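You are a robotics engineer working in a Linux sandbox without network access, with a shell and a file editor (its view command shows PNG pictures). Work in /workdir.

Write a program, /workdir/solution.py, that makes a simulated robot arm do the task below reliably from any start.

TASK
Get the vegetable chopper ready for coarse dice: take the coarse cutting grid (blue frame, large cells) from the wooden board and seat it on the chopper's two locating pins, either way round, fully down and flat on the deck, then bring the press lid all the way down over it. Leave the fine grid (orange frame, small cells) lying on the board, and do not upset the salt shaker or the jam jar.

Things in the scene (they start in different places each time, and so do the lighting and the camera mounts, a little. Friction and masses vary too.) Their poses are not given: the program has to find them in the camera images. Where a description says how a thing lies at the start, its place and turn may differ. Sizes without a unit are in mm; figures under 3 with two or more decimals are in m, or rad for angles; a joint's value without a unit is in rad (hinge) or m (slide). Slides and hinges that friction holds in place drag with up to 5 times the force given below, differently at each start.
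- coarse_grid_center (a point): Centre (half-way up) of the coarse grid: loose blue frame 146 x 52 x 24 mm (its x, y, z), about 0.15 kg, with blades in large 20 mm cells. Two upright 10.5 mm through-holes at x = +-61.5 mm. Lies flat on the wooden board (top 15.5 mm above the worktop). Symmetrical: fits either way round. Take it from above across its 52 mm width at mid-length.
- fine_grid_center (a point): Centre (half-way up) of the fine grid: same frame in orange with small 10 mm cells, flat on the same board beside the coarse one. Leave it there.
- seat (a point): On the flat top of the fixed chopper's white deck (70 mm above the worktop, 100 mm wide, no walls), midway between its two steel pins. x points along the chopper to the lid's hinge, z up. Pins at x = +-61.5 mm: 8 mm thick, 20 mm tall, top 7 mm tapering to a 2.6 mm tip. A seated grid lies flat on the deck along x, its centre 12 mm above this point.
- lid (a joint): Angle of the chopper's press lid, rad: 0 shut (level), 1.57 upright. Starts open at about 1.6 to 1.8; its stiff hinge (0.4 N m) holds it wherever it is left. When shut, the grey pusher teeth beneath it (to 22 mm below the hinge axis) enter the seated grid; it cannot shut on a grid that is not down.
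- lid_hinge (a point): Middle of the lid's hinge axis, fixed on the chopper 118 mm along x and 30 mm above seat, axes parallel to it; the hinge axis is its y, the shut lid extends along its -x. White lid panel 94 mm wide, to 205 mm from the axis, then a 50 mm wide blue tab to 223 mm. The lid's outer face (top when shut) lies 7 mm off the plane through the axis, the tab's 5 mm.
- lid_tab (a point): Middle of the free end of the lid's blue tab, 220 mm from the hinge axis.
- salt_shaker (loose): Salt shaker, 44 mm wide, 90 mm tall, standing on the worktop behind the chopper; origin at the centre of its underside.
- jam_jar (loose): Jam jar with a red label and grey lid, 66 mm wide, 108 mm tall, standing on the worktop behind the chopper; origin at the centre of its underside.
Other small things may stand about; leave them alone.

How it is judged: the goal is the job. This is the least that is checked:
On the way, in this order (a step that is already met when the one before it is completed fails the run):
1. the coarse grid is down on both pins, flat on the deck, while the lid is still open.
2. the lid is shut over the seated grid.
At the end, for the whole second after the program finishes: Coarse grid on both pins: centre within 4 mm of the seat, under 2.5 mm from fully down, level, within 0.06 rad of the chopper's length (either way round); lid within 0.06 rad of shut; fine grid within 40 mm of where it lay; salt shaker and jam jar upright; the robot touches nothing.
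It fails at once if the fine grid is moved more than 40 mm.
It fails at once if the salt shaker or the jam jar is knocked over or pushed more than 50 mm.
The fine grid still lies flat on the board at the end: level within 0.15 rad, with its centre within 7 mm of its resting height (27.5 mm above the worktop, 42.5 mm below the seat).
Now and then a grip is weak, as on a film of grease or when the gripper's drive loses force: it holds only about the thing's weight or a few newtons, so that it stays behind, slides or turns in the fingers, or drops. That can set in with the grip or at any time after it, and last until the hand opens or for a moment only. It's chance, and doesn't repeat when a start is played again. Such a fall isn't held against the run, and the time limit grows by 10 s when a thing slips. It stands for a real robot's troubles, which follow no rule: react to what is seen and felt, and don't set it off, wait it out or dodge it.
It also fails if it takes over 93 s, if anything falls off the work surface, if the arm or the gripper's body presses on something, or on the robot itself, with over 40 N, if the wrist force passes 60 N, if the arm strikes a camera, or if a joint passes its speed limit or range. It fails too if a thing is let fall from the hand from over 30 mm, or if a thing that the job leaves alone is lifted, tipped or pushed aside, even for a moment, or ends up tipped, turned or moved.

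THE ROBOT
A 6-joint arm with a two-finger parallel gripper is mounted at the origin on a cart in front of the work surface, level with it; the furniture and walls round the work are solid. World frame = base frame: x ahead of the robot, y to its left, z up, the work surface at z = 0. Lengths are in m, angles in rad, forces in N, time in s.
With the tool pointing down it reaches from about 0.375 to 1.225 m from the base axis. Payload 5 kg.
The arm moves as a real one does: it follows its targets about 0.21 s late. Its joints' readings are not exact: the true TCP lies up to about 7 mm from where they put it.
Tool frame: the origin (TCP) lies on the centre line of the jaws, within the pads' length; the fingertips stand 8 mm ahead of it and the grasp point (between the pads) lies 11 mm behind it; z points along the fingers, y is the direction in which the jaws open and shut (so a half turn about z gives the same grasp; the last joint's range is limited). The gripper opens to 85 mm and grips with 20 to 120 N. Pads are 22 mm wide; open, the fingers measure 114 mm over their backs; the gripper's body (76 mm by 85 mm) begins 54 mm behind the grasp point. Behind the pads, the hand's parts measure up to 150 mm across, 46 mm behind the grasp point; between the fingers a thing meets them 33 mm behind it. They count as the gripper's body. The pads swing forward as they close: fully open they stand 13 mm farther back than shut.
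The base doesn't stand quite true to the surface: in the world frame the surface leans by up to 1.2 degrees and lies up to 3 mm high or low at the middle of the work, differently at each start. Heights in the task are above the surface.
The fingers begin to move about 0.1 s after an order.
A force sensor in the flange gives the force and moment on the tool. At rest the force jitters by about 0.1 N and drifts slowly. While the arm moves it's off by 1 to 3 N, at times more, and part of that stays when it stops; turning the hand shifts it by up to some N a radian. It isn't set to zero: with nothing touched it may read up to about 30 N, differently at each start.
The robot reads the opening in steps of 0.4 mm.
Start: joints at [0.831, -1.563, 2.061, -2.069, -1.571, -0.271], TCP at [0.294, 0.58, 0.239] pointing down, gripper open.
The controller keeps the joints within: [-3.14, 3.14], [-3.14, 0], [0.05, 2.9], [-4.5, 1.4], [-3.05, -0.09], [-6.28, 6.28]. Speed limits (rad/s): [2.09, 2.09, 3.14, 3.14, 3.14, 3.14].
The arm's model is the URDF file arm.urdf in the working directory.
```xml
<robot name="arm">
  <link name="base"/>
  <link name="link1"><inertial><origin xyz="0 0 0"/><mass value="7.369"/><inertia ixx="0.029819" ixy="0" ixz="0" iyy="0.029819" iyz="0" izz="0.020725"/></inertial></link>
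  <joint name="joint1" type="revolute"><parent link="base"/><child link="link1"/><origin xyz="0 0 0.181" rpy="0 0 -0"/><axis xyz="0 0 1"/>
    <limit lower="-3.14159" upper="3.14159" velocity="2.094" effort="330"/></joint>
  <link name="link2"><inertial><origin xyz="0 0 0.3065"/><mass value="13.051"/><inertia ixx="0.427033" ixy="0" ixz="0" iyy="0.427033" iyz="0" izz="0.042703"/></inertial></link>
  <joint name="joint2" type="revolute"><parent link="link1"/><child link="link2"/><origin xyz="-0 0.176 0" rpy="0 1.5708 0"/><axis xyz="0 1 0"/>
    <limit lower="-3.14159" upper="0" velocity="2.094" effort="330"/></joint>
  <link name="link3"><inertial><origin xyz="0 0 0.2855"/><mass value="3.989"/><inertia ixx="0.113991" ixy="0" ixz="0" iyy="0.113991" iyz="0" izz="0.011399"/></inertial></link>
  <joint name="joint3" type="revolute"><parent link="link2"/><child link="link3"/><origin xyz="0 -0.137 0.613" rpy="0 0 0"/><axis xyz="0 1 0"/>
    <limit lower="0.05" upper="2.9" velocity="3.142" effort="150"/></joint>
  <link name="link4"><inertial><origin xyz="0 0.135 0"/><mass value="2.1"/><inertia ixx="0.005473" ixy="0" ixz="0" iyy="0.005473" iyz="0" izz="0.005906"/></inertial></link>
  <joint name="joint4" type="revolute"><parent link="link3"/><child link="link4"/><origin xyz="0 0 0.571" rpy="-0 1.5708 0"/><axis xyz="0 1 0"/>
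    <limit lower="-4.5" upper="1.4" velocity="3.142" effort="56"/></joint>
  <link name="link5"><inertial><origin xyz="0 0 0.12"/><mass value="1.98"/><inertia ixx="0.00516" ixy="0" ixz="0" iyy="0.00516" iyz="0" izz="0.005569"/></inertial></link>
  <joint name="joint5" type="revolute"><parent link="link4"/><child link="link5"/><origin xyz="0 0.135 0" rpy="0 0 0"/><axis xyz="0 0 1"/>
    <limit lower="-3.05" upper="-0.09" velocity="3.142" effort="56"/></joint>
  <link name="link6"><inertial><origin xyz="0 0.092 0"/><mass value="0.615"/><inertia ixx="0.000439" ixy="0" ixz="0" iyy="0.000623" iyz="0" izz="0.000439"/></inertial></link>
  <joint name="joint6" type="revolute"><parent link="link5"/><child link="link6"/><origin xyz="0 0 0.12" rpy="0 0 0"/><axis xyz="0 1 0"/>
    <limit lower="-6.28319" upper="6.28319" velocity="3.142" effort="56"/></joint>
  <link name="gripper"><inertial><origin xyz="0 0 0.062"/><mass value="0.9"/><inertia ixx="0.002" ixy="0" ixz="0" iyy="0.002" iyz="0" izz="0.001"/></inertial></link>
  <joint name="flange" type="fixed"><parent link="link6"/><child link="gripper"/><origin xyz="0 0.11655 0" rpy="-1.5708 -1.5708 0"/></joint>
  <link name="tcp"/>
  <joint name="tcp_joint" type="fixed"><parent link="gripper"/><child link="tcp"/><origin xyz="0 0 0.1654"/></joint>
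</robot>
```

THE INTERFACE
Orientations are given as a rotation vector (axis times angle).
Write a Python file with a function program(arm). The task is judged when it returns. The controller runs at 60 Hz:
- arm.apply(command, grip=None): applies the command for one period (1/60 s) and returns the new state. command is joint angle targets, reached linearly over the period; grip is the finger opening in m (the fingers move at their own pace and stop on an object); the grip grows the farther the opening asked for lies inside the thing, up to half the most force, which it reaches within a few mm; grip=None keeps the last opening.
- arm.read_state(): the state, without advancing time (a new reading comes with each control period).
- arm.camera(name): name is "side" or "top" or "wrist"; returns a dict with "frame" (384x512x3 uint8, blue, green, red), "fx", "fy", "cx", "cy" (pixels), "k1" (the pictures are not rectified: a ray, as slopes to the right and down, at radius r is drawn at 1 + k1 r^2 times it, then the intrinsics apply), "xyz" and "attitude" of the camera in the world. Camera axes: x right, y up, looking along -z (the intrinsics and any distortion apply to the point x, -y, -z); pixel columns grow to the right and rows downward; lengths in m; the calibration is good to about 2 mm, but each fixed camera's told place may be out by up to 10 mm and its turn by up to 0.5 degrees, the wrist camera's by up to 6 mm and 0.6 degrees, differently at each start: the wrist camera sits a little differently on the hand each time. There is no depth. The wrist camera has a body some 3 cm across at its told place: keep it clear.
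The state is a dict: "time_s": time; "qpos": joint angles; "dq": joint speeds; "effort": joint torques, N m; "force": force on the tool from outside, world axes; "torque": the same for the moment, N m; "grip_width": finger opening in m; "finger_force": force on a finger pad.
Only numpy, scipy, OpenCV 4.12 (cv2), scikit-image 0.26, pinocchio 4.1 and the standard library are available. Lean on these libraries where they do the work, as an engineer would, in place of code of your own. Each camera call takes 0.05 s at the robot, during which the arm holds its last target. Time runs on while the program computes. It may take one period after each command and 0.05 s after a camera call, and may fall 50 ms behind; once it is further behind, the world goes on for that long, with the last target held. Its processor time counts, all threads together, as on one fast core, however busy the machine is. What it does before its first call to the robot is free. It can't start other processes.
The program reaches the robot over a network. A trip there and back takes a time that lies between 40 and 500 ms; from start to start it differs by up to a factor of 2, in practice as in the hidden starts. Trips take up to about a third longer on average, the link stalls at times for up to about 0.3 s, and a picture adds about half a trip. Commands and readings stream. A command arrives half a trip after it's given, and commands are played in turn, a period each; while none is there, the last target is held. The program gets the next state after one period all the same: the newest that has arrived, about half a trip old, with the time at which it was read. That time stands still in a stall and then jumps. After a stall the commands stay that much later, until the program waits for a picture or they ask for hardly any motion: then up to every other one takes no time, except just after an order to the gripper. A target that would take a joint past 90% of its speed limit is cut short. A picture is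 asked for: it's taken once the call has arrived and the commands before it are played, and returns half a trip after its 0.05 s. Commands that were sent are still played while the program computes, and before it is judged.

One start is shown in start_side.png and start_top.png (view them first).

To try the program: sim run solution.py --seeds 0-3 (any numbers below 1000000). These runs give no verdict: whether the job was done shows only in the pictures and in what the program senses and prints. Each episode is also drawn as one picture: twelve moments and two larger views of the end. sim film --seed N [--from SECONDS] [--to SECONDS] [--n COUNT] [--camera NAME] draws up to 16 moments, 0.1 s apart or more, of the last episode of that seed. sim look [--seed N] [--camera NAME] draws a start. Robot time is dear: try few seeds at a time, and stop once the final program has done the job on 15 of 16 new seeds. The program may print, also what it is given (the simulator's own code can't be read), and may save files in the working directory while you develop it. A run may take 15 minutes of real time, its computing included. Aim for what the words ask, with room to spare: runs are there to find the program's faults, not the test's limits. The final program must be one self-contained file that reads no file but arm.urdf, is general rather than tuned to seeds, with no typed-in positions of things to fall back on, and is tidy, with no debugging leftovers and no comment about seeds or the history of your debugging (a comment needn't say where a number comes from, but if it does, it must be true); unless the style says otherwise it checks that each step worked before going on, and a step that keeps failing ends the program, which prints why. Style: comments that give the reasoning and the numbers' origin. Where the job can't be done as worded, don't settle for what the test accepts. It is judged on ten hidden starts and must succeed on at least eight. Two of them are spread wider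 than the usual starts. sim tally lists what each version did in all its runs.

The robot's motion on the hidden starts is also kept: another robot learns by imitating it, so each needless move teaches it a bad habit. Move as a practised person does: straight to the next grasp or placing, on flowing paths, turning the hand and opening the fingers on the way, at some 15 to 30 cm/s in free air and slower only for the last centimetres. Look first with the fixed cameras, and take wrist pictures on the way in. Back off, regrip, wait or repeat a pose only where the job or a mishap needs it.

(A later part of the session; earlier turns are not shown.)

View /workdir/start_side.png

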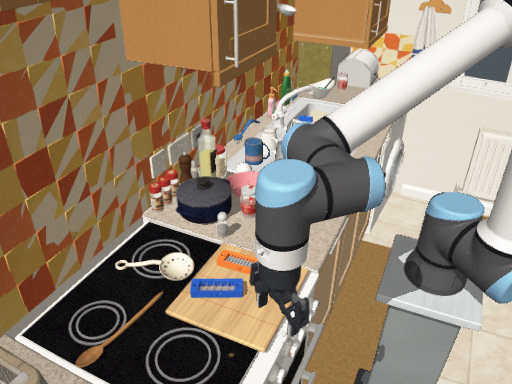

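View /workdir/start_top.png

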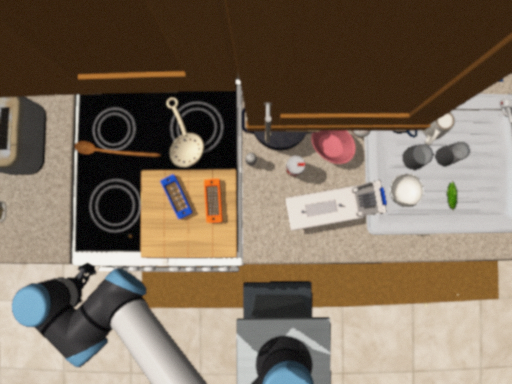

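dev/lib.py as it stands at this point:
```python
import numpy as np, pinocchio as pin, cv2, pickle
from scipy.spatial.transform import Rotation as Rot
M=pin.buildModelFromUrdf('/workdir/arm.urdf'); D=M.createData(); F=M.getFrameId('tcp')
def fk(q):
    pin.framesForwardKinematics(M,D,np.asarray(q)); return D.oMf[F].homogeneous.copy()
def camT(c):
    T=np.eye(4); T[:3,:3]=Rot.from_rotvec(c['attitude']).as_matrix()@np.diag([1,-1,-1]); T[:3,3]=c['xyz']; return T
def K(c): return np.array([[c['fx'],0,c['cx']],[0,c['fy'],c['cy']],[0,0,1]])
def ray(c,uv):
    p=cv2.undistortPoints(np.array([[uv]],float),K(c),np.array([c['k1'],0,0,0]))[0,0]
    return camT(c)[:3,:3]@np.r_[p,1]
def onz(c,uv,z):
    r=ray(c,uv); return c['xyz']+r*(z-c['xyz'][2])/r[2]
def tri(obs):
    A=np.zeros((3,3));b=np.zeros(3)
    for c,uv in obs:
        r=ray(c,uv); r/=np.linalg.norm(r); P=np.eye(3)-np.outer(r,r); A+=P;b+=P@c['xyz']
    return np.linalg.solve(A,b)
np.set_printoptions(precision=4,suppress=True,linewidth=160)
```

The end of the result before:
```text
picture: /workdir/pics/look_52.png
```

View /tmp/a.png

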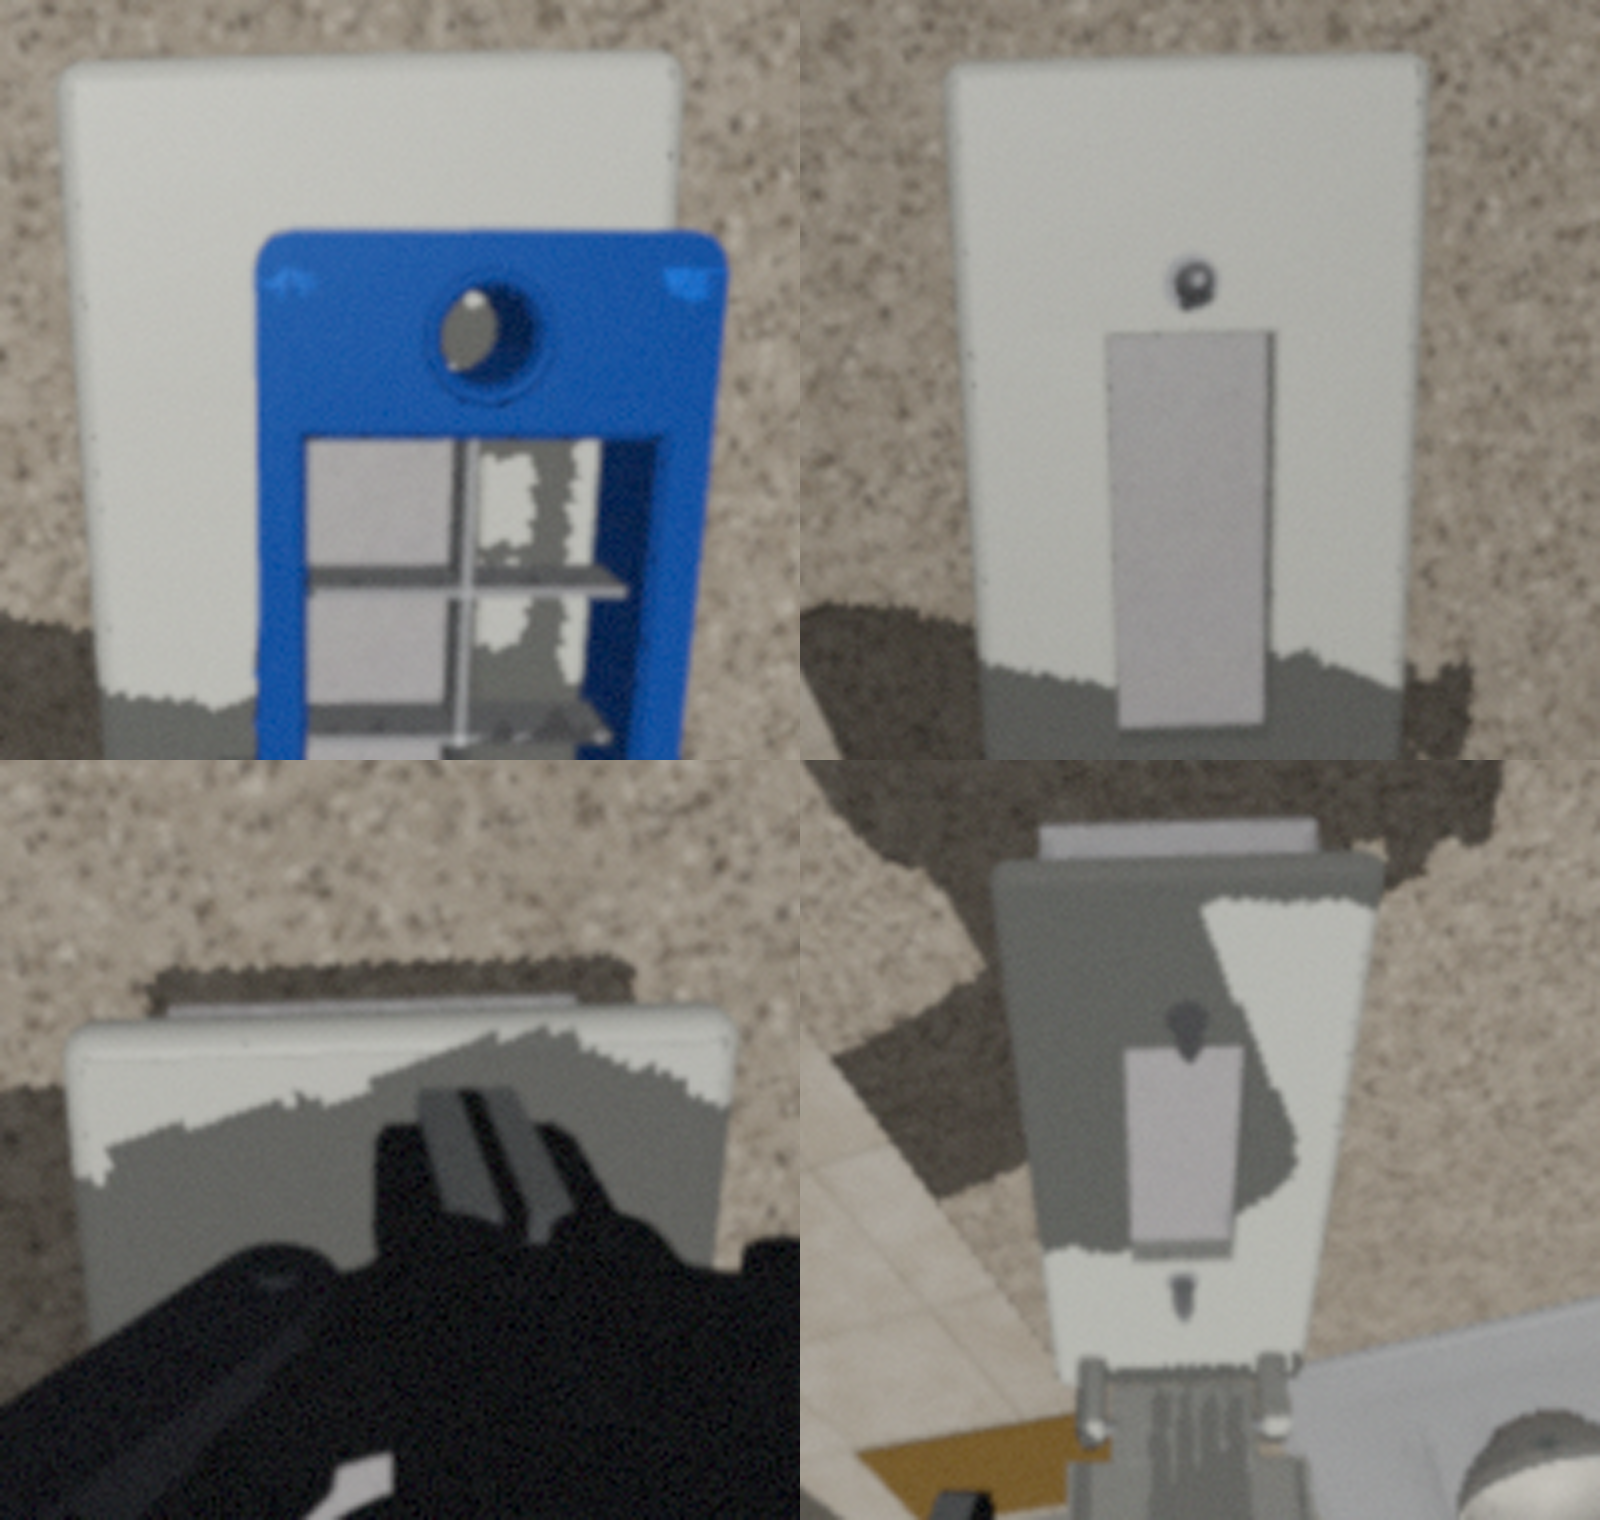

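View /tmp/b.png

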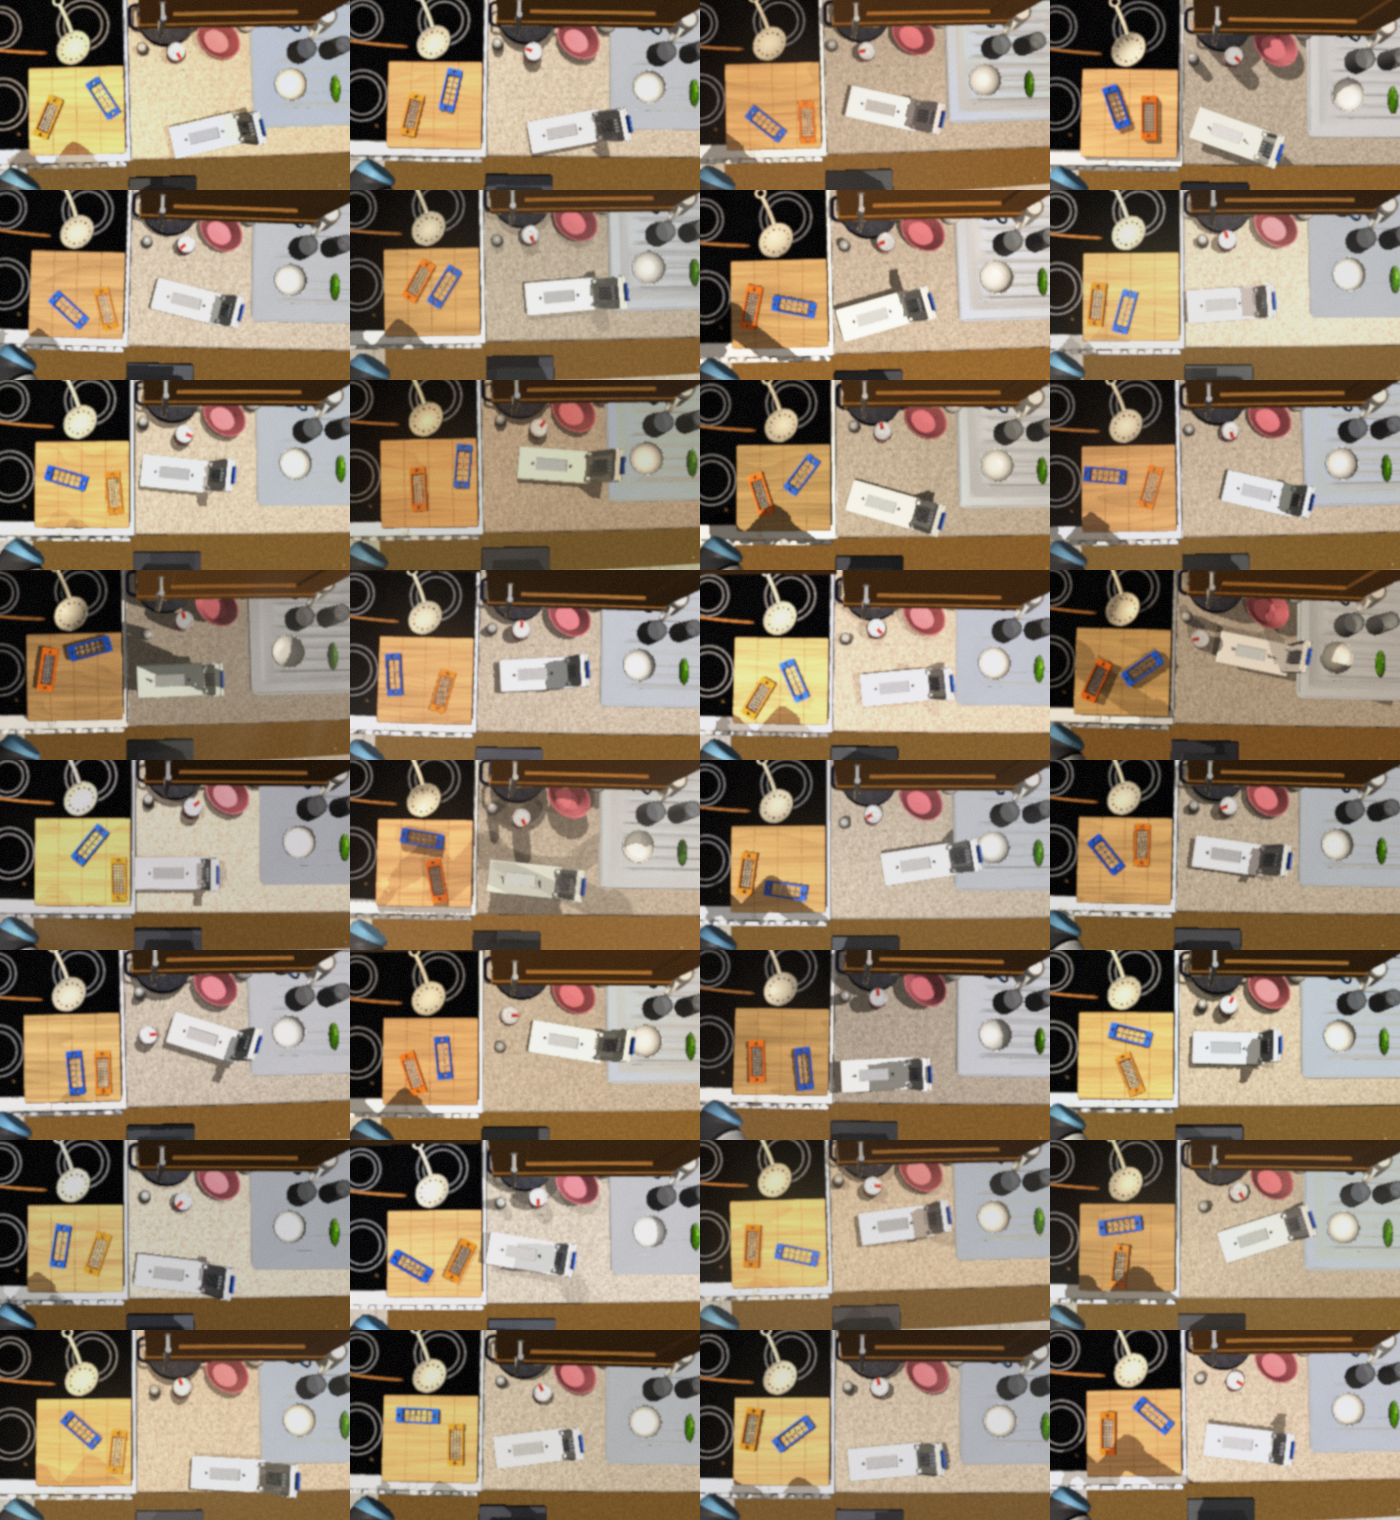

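```bash
cd /workdir/dev; cat > geo.py <<'E'
from lib import *
import glob
from scipy.optimize import least_squares
p,l=pickle.load(open('../data/p2.pkl','rb'));p1,_=pickle.load(open('../data/p1.pkl','rb'));d=pickle.load(open(glob.glob('../data/p0*')[0],'rb'))
def proj(c,P,T=None):
    T=np.linalg.inv(camT(c) if T is None else T); return cv2.projectPoints(np.array(P,float).reshape(-1,3),cv2.Rodrigues(T[:3,:3])[0],T[:3,3],K(c),np.array([c['k1'],0,0,0]))[0][:,0]
a=lambda x,y:(180+(x-800)/4-.375,35+y/4-.375); b=lambda x,y:(175+(x-800)/4-.375,60+(y-760)/4-.375)
print(tri([(p1['c2'],a(1105,332)),(p1['c1'],b(1124,1048))]),tri([(p1['c2'],a(1276,331)),(p1['c1'],b(1246,1046))]),tri([(p1['c2'],a(1119,735)),(p1['c1'],b(1133,1258))]))
seat=np.array([.468,-.060,.07]);an=-1.895;X=np.array([np.cos(an),np.sin(an),0]);Y=np.array([-X[1],X[0],0])
xs,ys=np.meshgrid(np.arange(-150,150,.2),np.arange(-60,60,.2)/1.)
ims=[]
for k in('c2','c3'):
    uv=proj(p1[k],seat+xs[...,None]*X/1e3+ys[...,None]*Y/1e3).reshape(*xs.shape,2).astype('f4')
    f=cv2.remap(p1[k]['frame'],uv,None,cv2.INTER_CUBIC);ims.append(f)
cv2.imwrite('/tmp/a.png',np.vstack(ims))
c=d['wrist'];T=np.linalg.inv(fk(d['s']['qpos']))@camT(c);ims=[]
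for c,w,z in((c,.0853,-.005),(p['g2'],.0853,-.005),(p1['c4'],0,.008)):
    f=cv2.resize(cv2.convertScaleAbs(c['frame'][225:335,180:450],alpha=1.6),None,fx=5,fy=5,interpolation=cv2.INTER_CUBIC)
    for s in(-1,1):
        uv=(proj(c,[[.011,s*w/2,z-.037],[.011,s*w/2,z],[.011,s*(w/2+.007),z],[.011,s*w/2,z],[-.011,s*w/2,z],[-.011,s*w/2,z-.037]],T)-[180,225])*5+2
        cv2.polylines(f,[uv.round().astype('i4')],False,(0,255,0))
    ims.append(f)
cv2.imwrite('/tmp/b.png',np.vstack(ims))
E
python3 geo.py; cd ..; (for s in 8 11 15 20 23 25 33 36; do sim look --seed $s --camera wrist; done)
```

View /tmp/a.png

View /tmp/b.png

```text
[ 0.4664 -0.006   0.0727] [ 0.5027 -0.0187  0.0723] [ 0.4354 -0.0995  0.0715]
picture: /workdir/pics/look_53.png
picture: /workdir/pics/look_54.png
picture: /workdir/pics/look_55.png
picture: /workdir/pics/look_56.png
picture: /workdir/pics/look_57.png
picture: /workdir/pics/look_58.png
picture: /workdir/pics/look_59.png
picture: /workdir/pics/look_60.png
```

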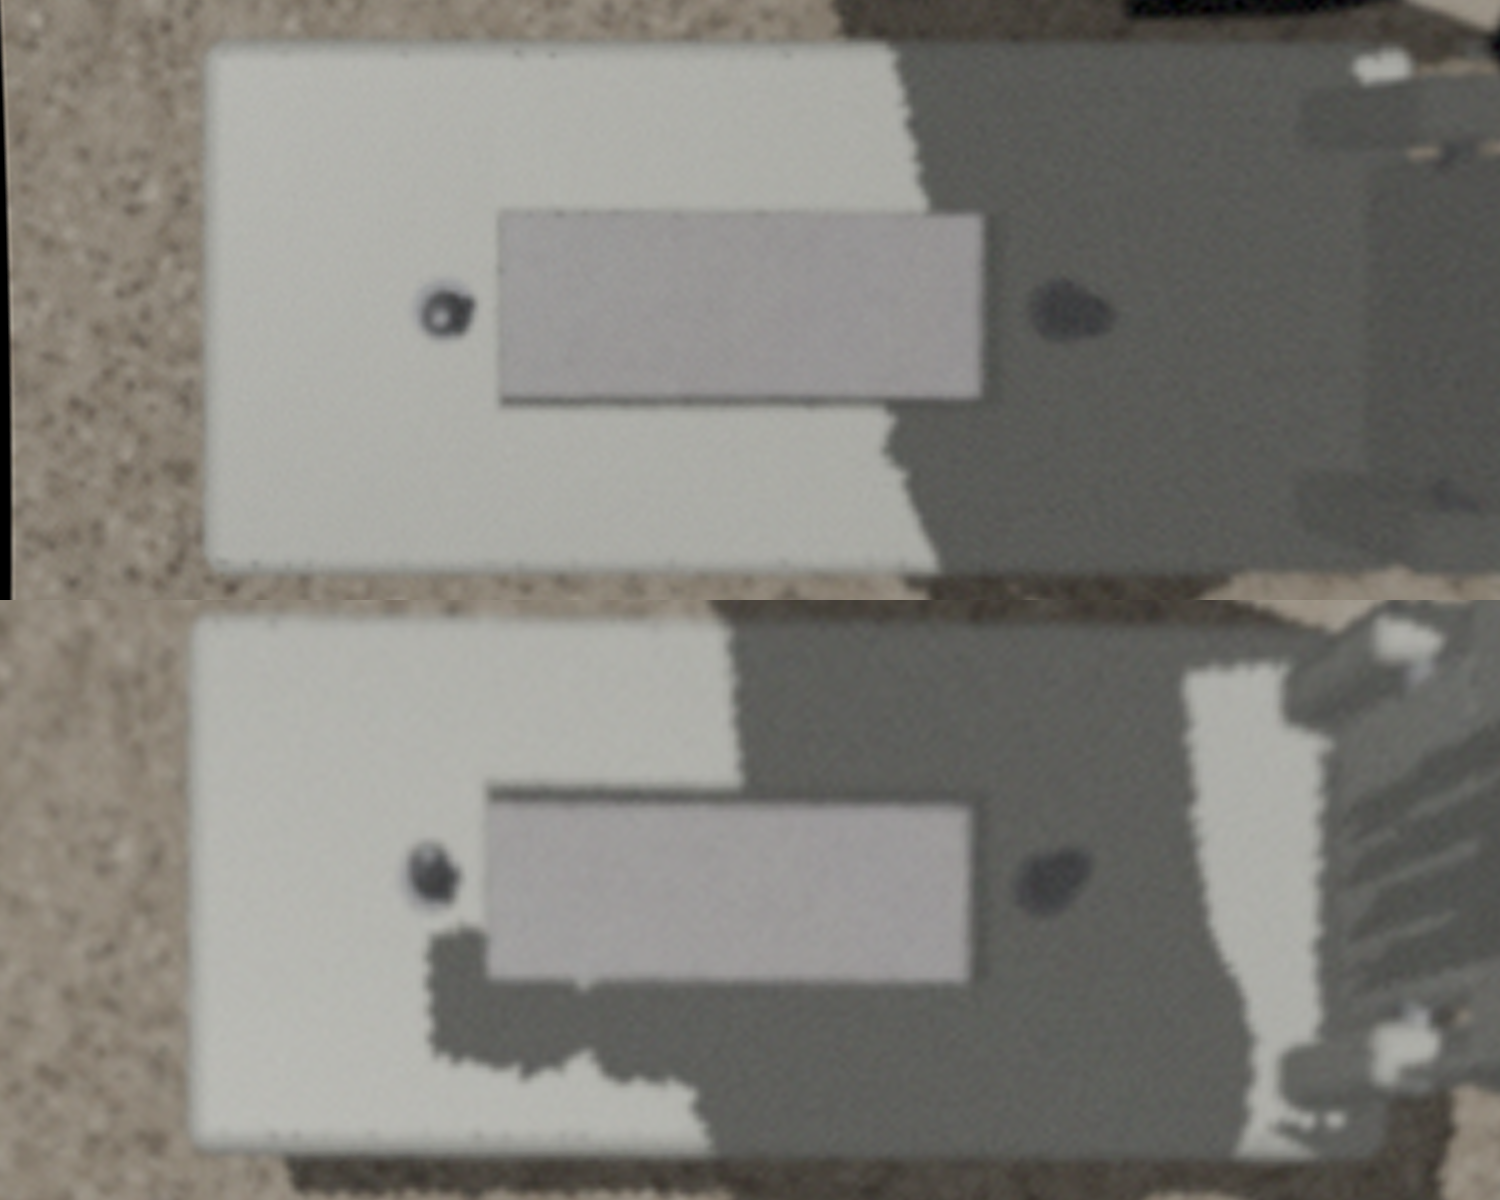

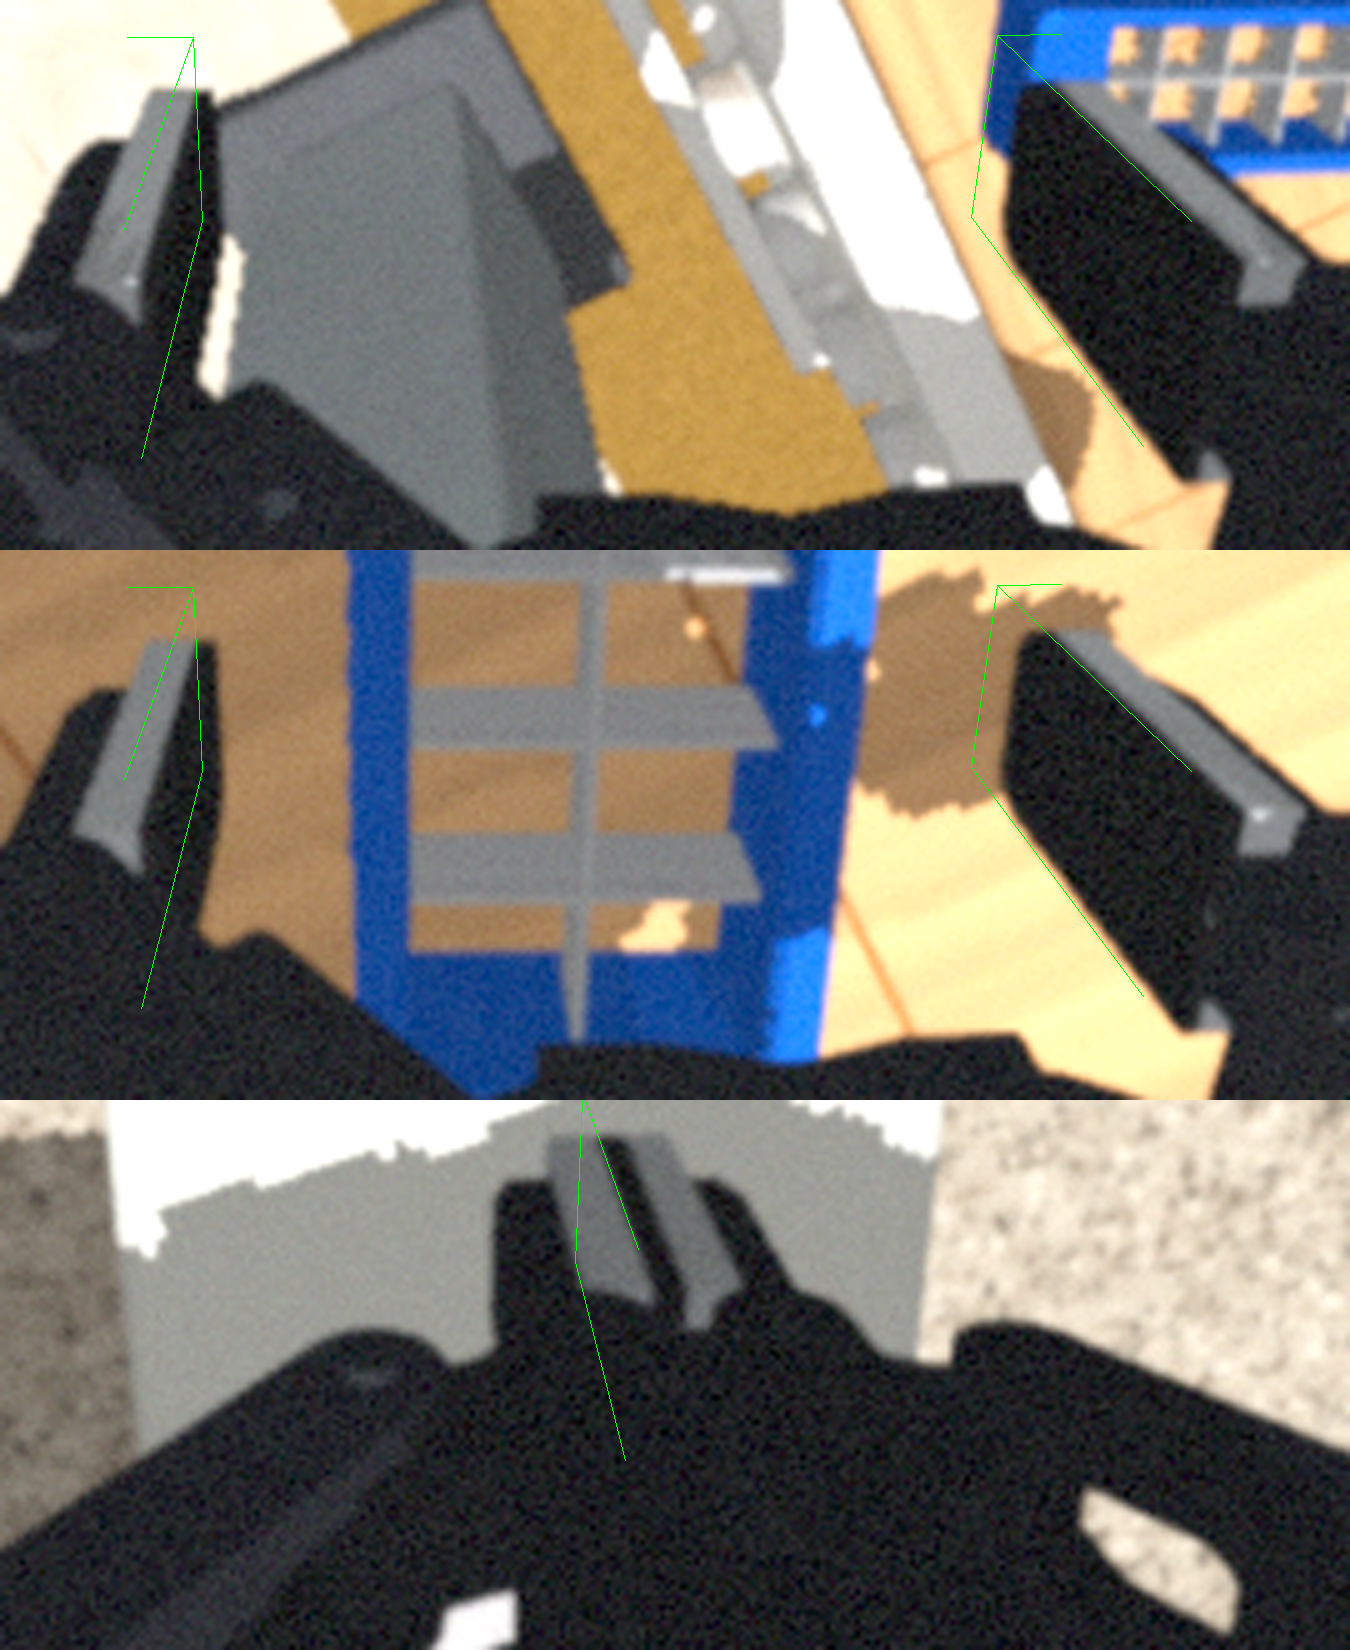

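```bash
cd /workdir; cat > dev/part1.py <<'E'
"""Seat the coarse cutting grid on the vegetable chopper and shut the press lid."""
from collections import namedtuple

import cv2
import numpy as np
import pinocchio as pin
from scipy import ndimage
from scipy.interpolate import BSpline, make_interp_spline
from scipy.optimize import least_squares
from scipy.spatial.transform import Rotation

cv2.setNumThreads(1)  # Processor time is charged for all threads together.

MM = 1e-3
DEG = np.pi / 180
PERIOD = 1 / 60
UP = np.array([0.0, 0.0, 1.0])

# Sizes from the task description.
GRID_HALF = np.array([73, 26, 12]) * MM
BOARD_TOP = 15.5 * MM
DECK_TOP = 70 * MM
PIN_X = 61.5 * MM
PIN_HEIGHT = 20 * MM
HINGE = np.array([118, 0, 30]) * MM
LID_FACE = 7 * MM
TAB_FACE = 5 * MM
TAB_ROOT, TAB_END, TAB_HALF_WIDTH = 205 * MM, 223 * MM, 25 * MM
JAR_HEIGHT = 108 * MM
PAD_HALF_WIDTH = 11 * MM

# Sizes measured in wrist pictures, with the pin spacing and the grid's frame as the scale.
WINDOW_HALF = np.array([50, 20]) * MM        # the bladed window in the grid's frame
BEAD_RADIUS = 3 * MM                         # rounded trim round the deck
BEAD_Y, BEAD_Z, BEAD_END_X = 50 * MM, -3 * MM, -106 * MM  # its centre line
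CHUTE_HALF = np.array([51, 19.5]) * MM       # the opening in the deck
CHUTE_DEPTH = 8 * MM


# ---------------------------------------------------------------- geometry

def frame(xyz=(0, 0, 0), yaw=0.0, pitch=0.0, roll=0.0):
    return pin.SE3(pin.rpy.rpyToMatrix(roll, pitch, yaw), np.array(xyz, float))


def transform(pose, points):
    return np.asarray(points) @ pose.rotation.T + pose.translation


def yaw_of(pose):
    return np.arctan2(pose.rotation[1, 0], pose.rotation[0, 0])


def tilt_of(pose):
    return np.arccos(np.clip(pose.rotation[2, 2], -1, 1))


def wrap(angle, period=2 * np.pi):
    return (angle + period / 2) % period - period / 2


def lattice(*axes):
    """Every combination of the axes' values, one to a row."""
    return np.stack(np.meshgrid(*axes, indexing="ij"), -1).reshape(-1, len(axes))


GRID_CORNERS = lattice((-1, 1), (-1, 1), (-1, 1)) * GRID_HALF


def fingertip_z(opening):
    """The fingertips swing on an arc: 8 mm ahead of the TCP when shut, 13 mm less at 85 mm."""
    return 8 * MM - 13 * MM * (opening / (85 * MM)) ** 2


# ---------------------------------------------------------------- pictures

BLUE, DARK, WHITE = range(3)


class Picture:
    """A camera frame with its calibration; `pose` has x right, y down and z ahead."""

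    def __init__(self, shot, mount_error=frame()):
        attitude = Rotation.from_rotvec(shot["attitude"]).as_matrix() @ np.diag([1.0, -1, -1])
        self.pose = pin.SE3(attitude, np.array(shot["xyz"], float)) * mount_error
        self.focal = np.array([shot["fx"], shot["fy"]])
        self.centre = np.array([shot["cx"], shot["cy"]])
        self.k1 = shot["k1"]
        self.bgr = shot["frame"]
        b, g, r = cv2.split(self.bgr.astype(np.float32))
        grey = (b + g + r) / 3
        self.warmth = np.log((r + 15) / (b + 15))
        self.light = np.log(grey + 15)
        self.contrast = {BLUE: self.warmth, DARK: self.light, WHITE: 4 * self.warmth}
        self.level = {BLUE: r, DARK: grey, WHITE: r - b}

    def project(self, points):
        local = transform(self.pose.inverse(), points)
        slopes = np.clip(local[..., :2] / np.maximum(local[..., 2:], MM), -1.3, 1.3)
        slopes *= 1 + self.k1 * np.sum(slopes ** 2, -1, keepdims=True)
        return slopes * self.focal + self.centre

    def on_plane(self, pixels, height):
        """Where the pixels' rays meet a level plane."""
        drawn = (np.reshape(pixels, (-1, 1, 2)) - self.centre) / self.focal
        slopes = cv2.undistortPoints(drawn, np.eye(3), np.array([self.k1, 0, 0, 0]))[:, 0]
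        rays = np.c_[slopes, np.ones(len(slopes))] @ self.pose.rotation.T
        return self.pose.translation + rays * (height - self.pose.translation[2]) / rays[:, 2:]

    def contains(self, pixels):
        return np.all((pixels > 4) & (pixels < np.array(self.light.shape[::-1]) - 5), axis=-1)

    def blue_mask(self):
        hsv = cv2.cvtColor(cv2.GaussianBlur(self.bgr, (3, 3), 0), cv2.COLOR_BGR2HSV)
        return cv2.inRange(hsv, (102, 75, 30), (130, 255, 255))

    def blue_patches(self, height):
        """Each blue patch as (pose, length, width), were it lying level at this height."""
        contours, _ = cv2.findContours(self.blue_mask(), cv2.RETR_EXTERNAL, cv2.CHAIN_APPROX_NONE)
        for contour in contours:
            if len(contour) > 20:
                outline = self.on_plane(contour, height)[:, :2] / MM
                centre, size, angle = cv2.minAreaRect(outline.astype(np.float32))
                yaw = (angle + 90 * (size[1] > size[0])) * DEG
                yield frame([*np.multiply(centre, MM), height], yaw), max(size) * MM, min(size) * MM


def sample(image, pixels):
    return cv2.remap(image, pixels.astype(np.float32), None, cv2.INTER_LINEAR,
                     borderMode=cv2.BORDER_REPLICATE)


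# ---------------------------------------------------------------- outline fitting

Fit = namedtuple("Fit", "pose outline matched")


def edge(start, end, kind, spacing=2.5 * MM):
    """Rows of (point, direction, kind) along an edge that has the thing on its left."""
    run = np.subtract(end, start)
    length = np.linalg.norm(run)
    count = max(1, round(length / spacing))
    points = start + np.outer((np.arange(count) + 0.5) / count, run)
    return np.c_[points, np.tile([*(run / length), kind], (count, 1))]


def find_edges(picture, pose, outline, reach):
    step = 0.5
    points, directions, kinds = outline[:, :3], outline[:, 3:6], outline[:, 6]
    pixels = picture.project(transform(pose, points))
    along = picture.project(transform(pose, points + 0.1 * MM * directions)) - pixels
    along /= np.linalg.norm(along, axis=1, keepdims=True) + 1e-12
    outward = along[:, ::-1] * [-1, 1]
    offsets = np.arange(-reach - 2, reach + 2 + step, step)
    across = pixels[:, None] + offsets[:, None] * outward[:, None]

    def rise(images):
        profile = np.zeros(across.shape[:2])
        for kind in np.unique(kinds):
            rows = kinds == kind
            profile[rows] = np.mean([sample(images[kind], across[rows] + aside * along[rows, None])
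                                     for aside in (-1.5, -0.5, 0.5, 1.5)], axis=0)
        return ndimage.gaussian_filter1d(profile, 0.8 / step, order=1, mode="nearest") / step

    rows = np.arange(len(outline))
    contrast, level = rise(picture.contrast), rise(picture.level)
    nearness = np.clip(1 - 0.5 * (offsets / reach) ** 2, 0, 1) * (abs(offsets) <= reach)
    rough = np.argmax(contrast * nearness, axis=1)
    close = abs(offsets - offsets[rough, None]) <= 1
    peak = np.argmax(np.where(close, level, -np.inf), axis=1).clip(1, len(offsets) - 2)
    before, at, after = (level[rows, peak + i] for i in (-1, 0, 1))
    vertex = np.clip(0.5 * (after - before) / np.maximum(2 * at - before - after, 1e-6), -0.5, 0.5)
    found = pixels + (offsets[peak] + step * vertex)[:, None] * outward
    return found, outward, contrast[rows, rough] > 0.04


def fit_outline(picture, guess, outline_from, slack, reaches, hidden=None):
    pose, change = guess, np.zeros(6)

    def posed(change):
        return guess * pin.SE3(pin.exp3((change * slack)[3:]), (change * slack)[:3])

    def misses(change):
        pixels = picture.project(transform(posed(change), outline[:, :3]))
        return np.sum((pixels - found) * outward, axis=1)

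    def cost(change):
        miss = misses(change)[clear] / (reach / 4)
        return np.r_[np.sign(miss) * np.sqrt(np.log1p(miss ** 2)), change]

    for reach in reaches:
        outline = outline_from(pose.actInv(picture.pose.translation))
        points = transform(pose, outline[:, :3])
        visible = picture.contains(picture.project(points))
        if hidden:
            visible &= ~hidden(points)
        if visible.sum() < 12:
            return Fit(guess, outline, np.zeros(len(outline), bool))
        outline = outline[visible]
        found, outward, clear = find_edges(picture, pose, outline, reach)
        change = least_squares(cost, change, method="lm", ftol=1e-4, x_scale=1.0).x
        pose = posed(change)
    return Fit(pose, outline, clear & (abs(misses(change)) < 1))


def slack(shift_mm, turn_deg):
    return np.r_[np.broadcast_to(shift_mm, 3) * MM, np.broadcast_to(turn_deg, 3) * DEG]


def walls(half, top, bottom, eye, kind, inward=False, inset=2 * MM):
    corners = np.array([(1, -1, 0), (1, 1, 0), (-1, 1, 0), (-1, -1, 0)]) * [*half[:2], 0]
    if inward:
        corners = corners[::-1]
    edges = []
    for start, end in zip(corners, np.roll(corners, -1, axis=0)):
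        run = (end - start) / np.linalg.norm(end - start)
        rim = UP * (bottom if np.cross(run, UP) @ (eye - start) > 0 else top)
        edges.append(edge(start + inset * run + rim, end - inset * run + rim, kind))
    return edges


def grid_outline(eye):
    top = GRID_HALF[2]
    return np.vstack(walls(GRID_HALF, top, -top, eye, BLUE, inset=5 * MM)
                     + walls(WINDOW_HALF, top, -top, eye, BLUE, inward=True))


def pad_outline(opening):
    tip, x, y = fingertip_z(opening), PAD_HALF_WIDTH, opening / 2
    edges = []
    for side in (-1, 1):
        corners = np.array([(x, side * (y + 5 * MM), tip), (x, side * y, tip), (-x, side * y, tip),
                            (-x, side * y, tip - 22 * MM)])[::side]
        edges += [edge(a, b, DARK, MM)[1:-1] for a, b in zip(corners, corners[1:])]
    return np.vstack(edges)


def deck_outline(eye):
    edges = []
    for side in (-1, 1):
        centre = np.array([0, side * BEAD_Y, BEAD_Z])
        run = np.array([-side * 100 * MM, 0, 0])
        grazed = np.cross(run, eye - centre)
        centre += BEAD_RADIUS * grazed / np.linalg.norm(grazed)
        edges.append(edge(centre - run, centre + run, WHITE))
    edges.append(edge([CHUTE_HALF[0], 14 * MM, -CHUTE_DEPTH], [CHUTE_HALF[0], -14 * MM, -CHUTE_DEPTH], DARK, 4 * MM))
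    turn = np.linspace(0, 2 * np.pi, 24, endpoint=False)
    for x in (-PIN_X, PIN_X):
        rings = np.vstack([np.c_[x + radius * np.cos(turn), radius * np.sin(turn), np.full(24, z)]
                           for radius, z in np.array([(4, 0), (4, 13), (1.3, 20)]) * MM])
        seen = (rings - eye)[:, :2] / (eye - rings)[:, 2:]
        hull = rings[cv2.convexHull(seen.astype(np.float32), returnPoints=False)[:, 0]]
        edges += [edge(a, b, DARK, 3 * MM) for a, b in zip(hull, np.roll(hull, -1, axis=0))
                  if a[2] + b[2] > 0]
    return np.vstack(edges)
E
cd dev; cat > viz.py <<'E'
import cv2,numpy as np
def draw(S,pic,fits,k=3,box=None,txt=''):
    uvs=[pic.project(S.transform(f.pose,f.outline[:,:3])) for f in fits]
    x,y,w,h=box
    if x is None:
        c=np.vstack(uvs);c=(c.min(0)+c.max(0))/2;x=int(np.clip(c[0]-w/2,0,512-w));y=int(np.clip(c[1]-h/2,0,384-h))
    im=cv2.resize(pic.bgr[y:y+h,x:x+w],None,fx=k,fy=k,interpolation=cv2.INTER_CUBIC)
    for f,uv in zip(fits,uvs):
        for p,m in zip(uv,f.matched): cv2.circle(im,tuple((((p-[x,y]+.5)*k-.5)*16).round().astype(int)),16,(0,255,0) if m else (0,0,255),-1,cv2.LINE_AA,4)
    cv2.putText(im,txt,(4,18),0,.6,(0,255,255),2);return im
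def sheet(ims,n,path):
    ims=list(ims)
    while len(ims)%n: ims.append(ims[0]*0)
    cv2.imwrite(path,np.vstack([np.hstack(ims[i:i+n]) for i in range(0,len(ims),n)]))
def v6(T):
    import pinocchio as pin
    return np.r_[T.translation*1e3,np.degrees(pin.rpy.matrixToRpy(T.rotation))].round(2)
np.set_printoptions(precision=3,suppress=True,linewidth=170)
E
cat > t1.py <<'E'
import part1 as S,pickle,glob,time
from part1 import *
from viz import *
import lib
p,l=pickle.load(open('../data/p2.pkl','rb'));p1,_=pickle.load(open('../data/p1.pkl','rb'));d=pickle.load(open(glob.glob('../data/p0*')[0],'rb'))
hand=pin.SE3(lib.fk(d['s']['qpos']));mount=hand.actInv(Picture(d['wrist']).pose);ims=[]
for i in [9,18,19,20]+list(range(53,61)):
    pic=Picture({**d['wrist'],'frame':cv2.imread(f'../pics/look_{i}.png')});t=time.time()
    f=fit_outline(pic,hand,lambda e:pad_outline(.0853),slack(5,.3),(16,8,4,2))
    print(i,v6(hand.actInv(f.pose)),f.matched.mean(),time.time()-t);ims.append(draw(S,pic,[f],2,(190,220,260,110)))
for c,w in((d['wrist'],.0853),(p['g1'],.0853),(p['g2'],.0853),(p1['c2'],.0853)):
    pic=Picture(c);h=pic.pose*mount.inverse();f=fit_outline(pic,h,lambda e:pad_outline(w),slack(5,.3),(16,8,4,2));print(v6(h.actInv(f.pose)),f.matched.mean())
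err=mount.inverse()*f.pose.actInv(pic.pose)
sheet(ims,3,'/tmp/a.png');ims=[]
for k in('g0','g1','g2','g3'):
    pic=Picture(p[k],err);g=max(pic.blue_patches(.036),key=lambda a:a[1]) if k<'g2' else g
    f=fit_outline(pic,g[0]*frame([0,0,-.008]),grid_outline,slack(8,2),(10,4,2));print(k,v6(f.pose),f.matched.mean());ims.append(draw(S,pic,[f],2,(None,None,200,260)))
for k in('c0','c1','c2','c3'):
    pic=Picture(p1[k],err);g=pic.pose*Picture(p1[k]).pose.inverse()*frame([.4695,-.061,.071],-1.895)
    f=fit_outline(pic,g,deck_outline,slack(8,1),(5,3,2));print(k,v6(f.pose),f.matched.mean());ims.append(draw(S,pic,[f],2,(None,None,200,260)))
sheet(ims,4,'/tmp/b.png')
E
python3 t1.py
```

View /tmp/a.png

View /tmp/b.png

```text
9 [-2.45  2.41 -1.76  0.11 -0.02 -0.23] 0.8953488372093024 0.01282954216003418
18 [-1.58 -3.6  -1.53  0.08  0.04 -0.17] 0.9186046511627907 0.009551286697387695
19 [-3.83  1.27 -0.26 -0.18 -0.    0.15] 0.9186046511627907 0.00957942008972168
20 [ 1.05  0.67 -2.95  0.16 -0.02 -0.04] 0.8953488372093024 0.009553670883178711
53 [-0.91 -1.64 -2.37 -0.26  0.01  0.18] 0.9186046511627907 0.010351181030273438
54 [-3.96  2.13  0.74 -0.19  0.03  0.11] 0.9302325581395349 0.009896278381347656
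55 [ 1.45 -4.9  -4.12  0.02 -0.05 -0.01] 0.9186046511627907 0.0098419189453125
56 [ 0.95  0.77 -2.81  0.13 -0.03 -0.03] 0.9069767441860465 0.009630203247070312
57 [-0.74  1.02 -5.87 -0.16  0.03  0.13] 0.9186046511627907 0.010096549987792969
58 [-1.83 -3.26 -1.25  0.17  0.13 -0.31] 0.9302325581395349 0.009783744812011719
59 [ 5.69  0.64  0.31 -0.21  0.02  0.1 ] 0.8953488372093024 0.010625600814819336
60 [ 1.18  2.69  2.11  0.06  0.09 -0.14] 0.9186046511627907 0.009578466415405273
[-2.43  2.4  -1.9   0.12  0.01 -0.24] 0.9069767441860465
[-2.45  2.46 -2.01  0.2   0.04 -0.16] 0.9069767441860465
[-2.58  2.46 -1.81  0.27  0.07 -0.26] 0.9186046511627907
[-2.35  2.48 -1.9   0.14 -0.   -0.09] 0.9069767441860465
g0 [451.11 393.    30.47   0.2    0.36 152.87] 0.8780487804878049
g1 [451.44 393.03  30.24   0.15   0.07 152.71] 0.9308943089430894
g2 [451.53 393.49  31.66  -0.93   0.13 152.51] 0.8089430894308943
g3 [452.96 395.88  31.4   -1.68   0.24 152.79] 0.7073170731707317
c0 [ 470.21  -54.93   74.85    0.82    2.01 -108.24] 0.8093023255813954
c1 [ 467.62  -52.8    73.51   -0.72    1.76 -108.7 ] 0.9817351598173516
c2 [ 468.83  -55.42   73.64   -0.52    0.56 -108.52] 0.8425925925925926
c3 [ 471.84  -53.4    75.64   -1.05    1.74 -108.76] 0.8925233644859814
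```

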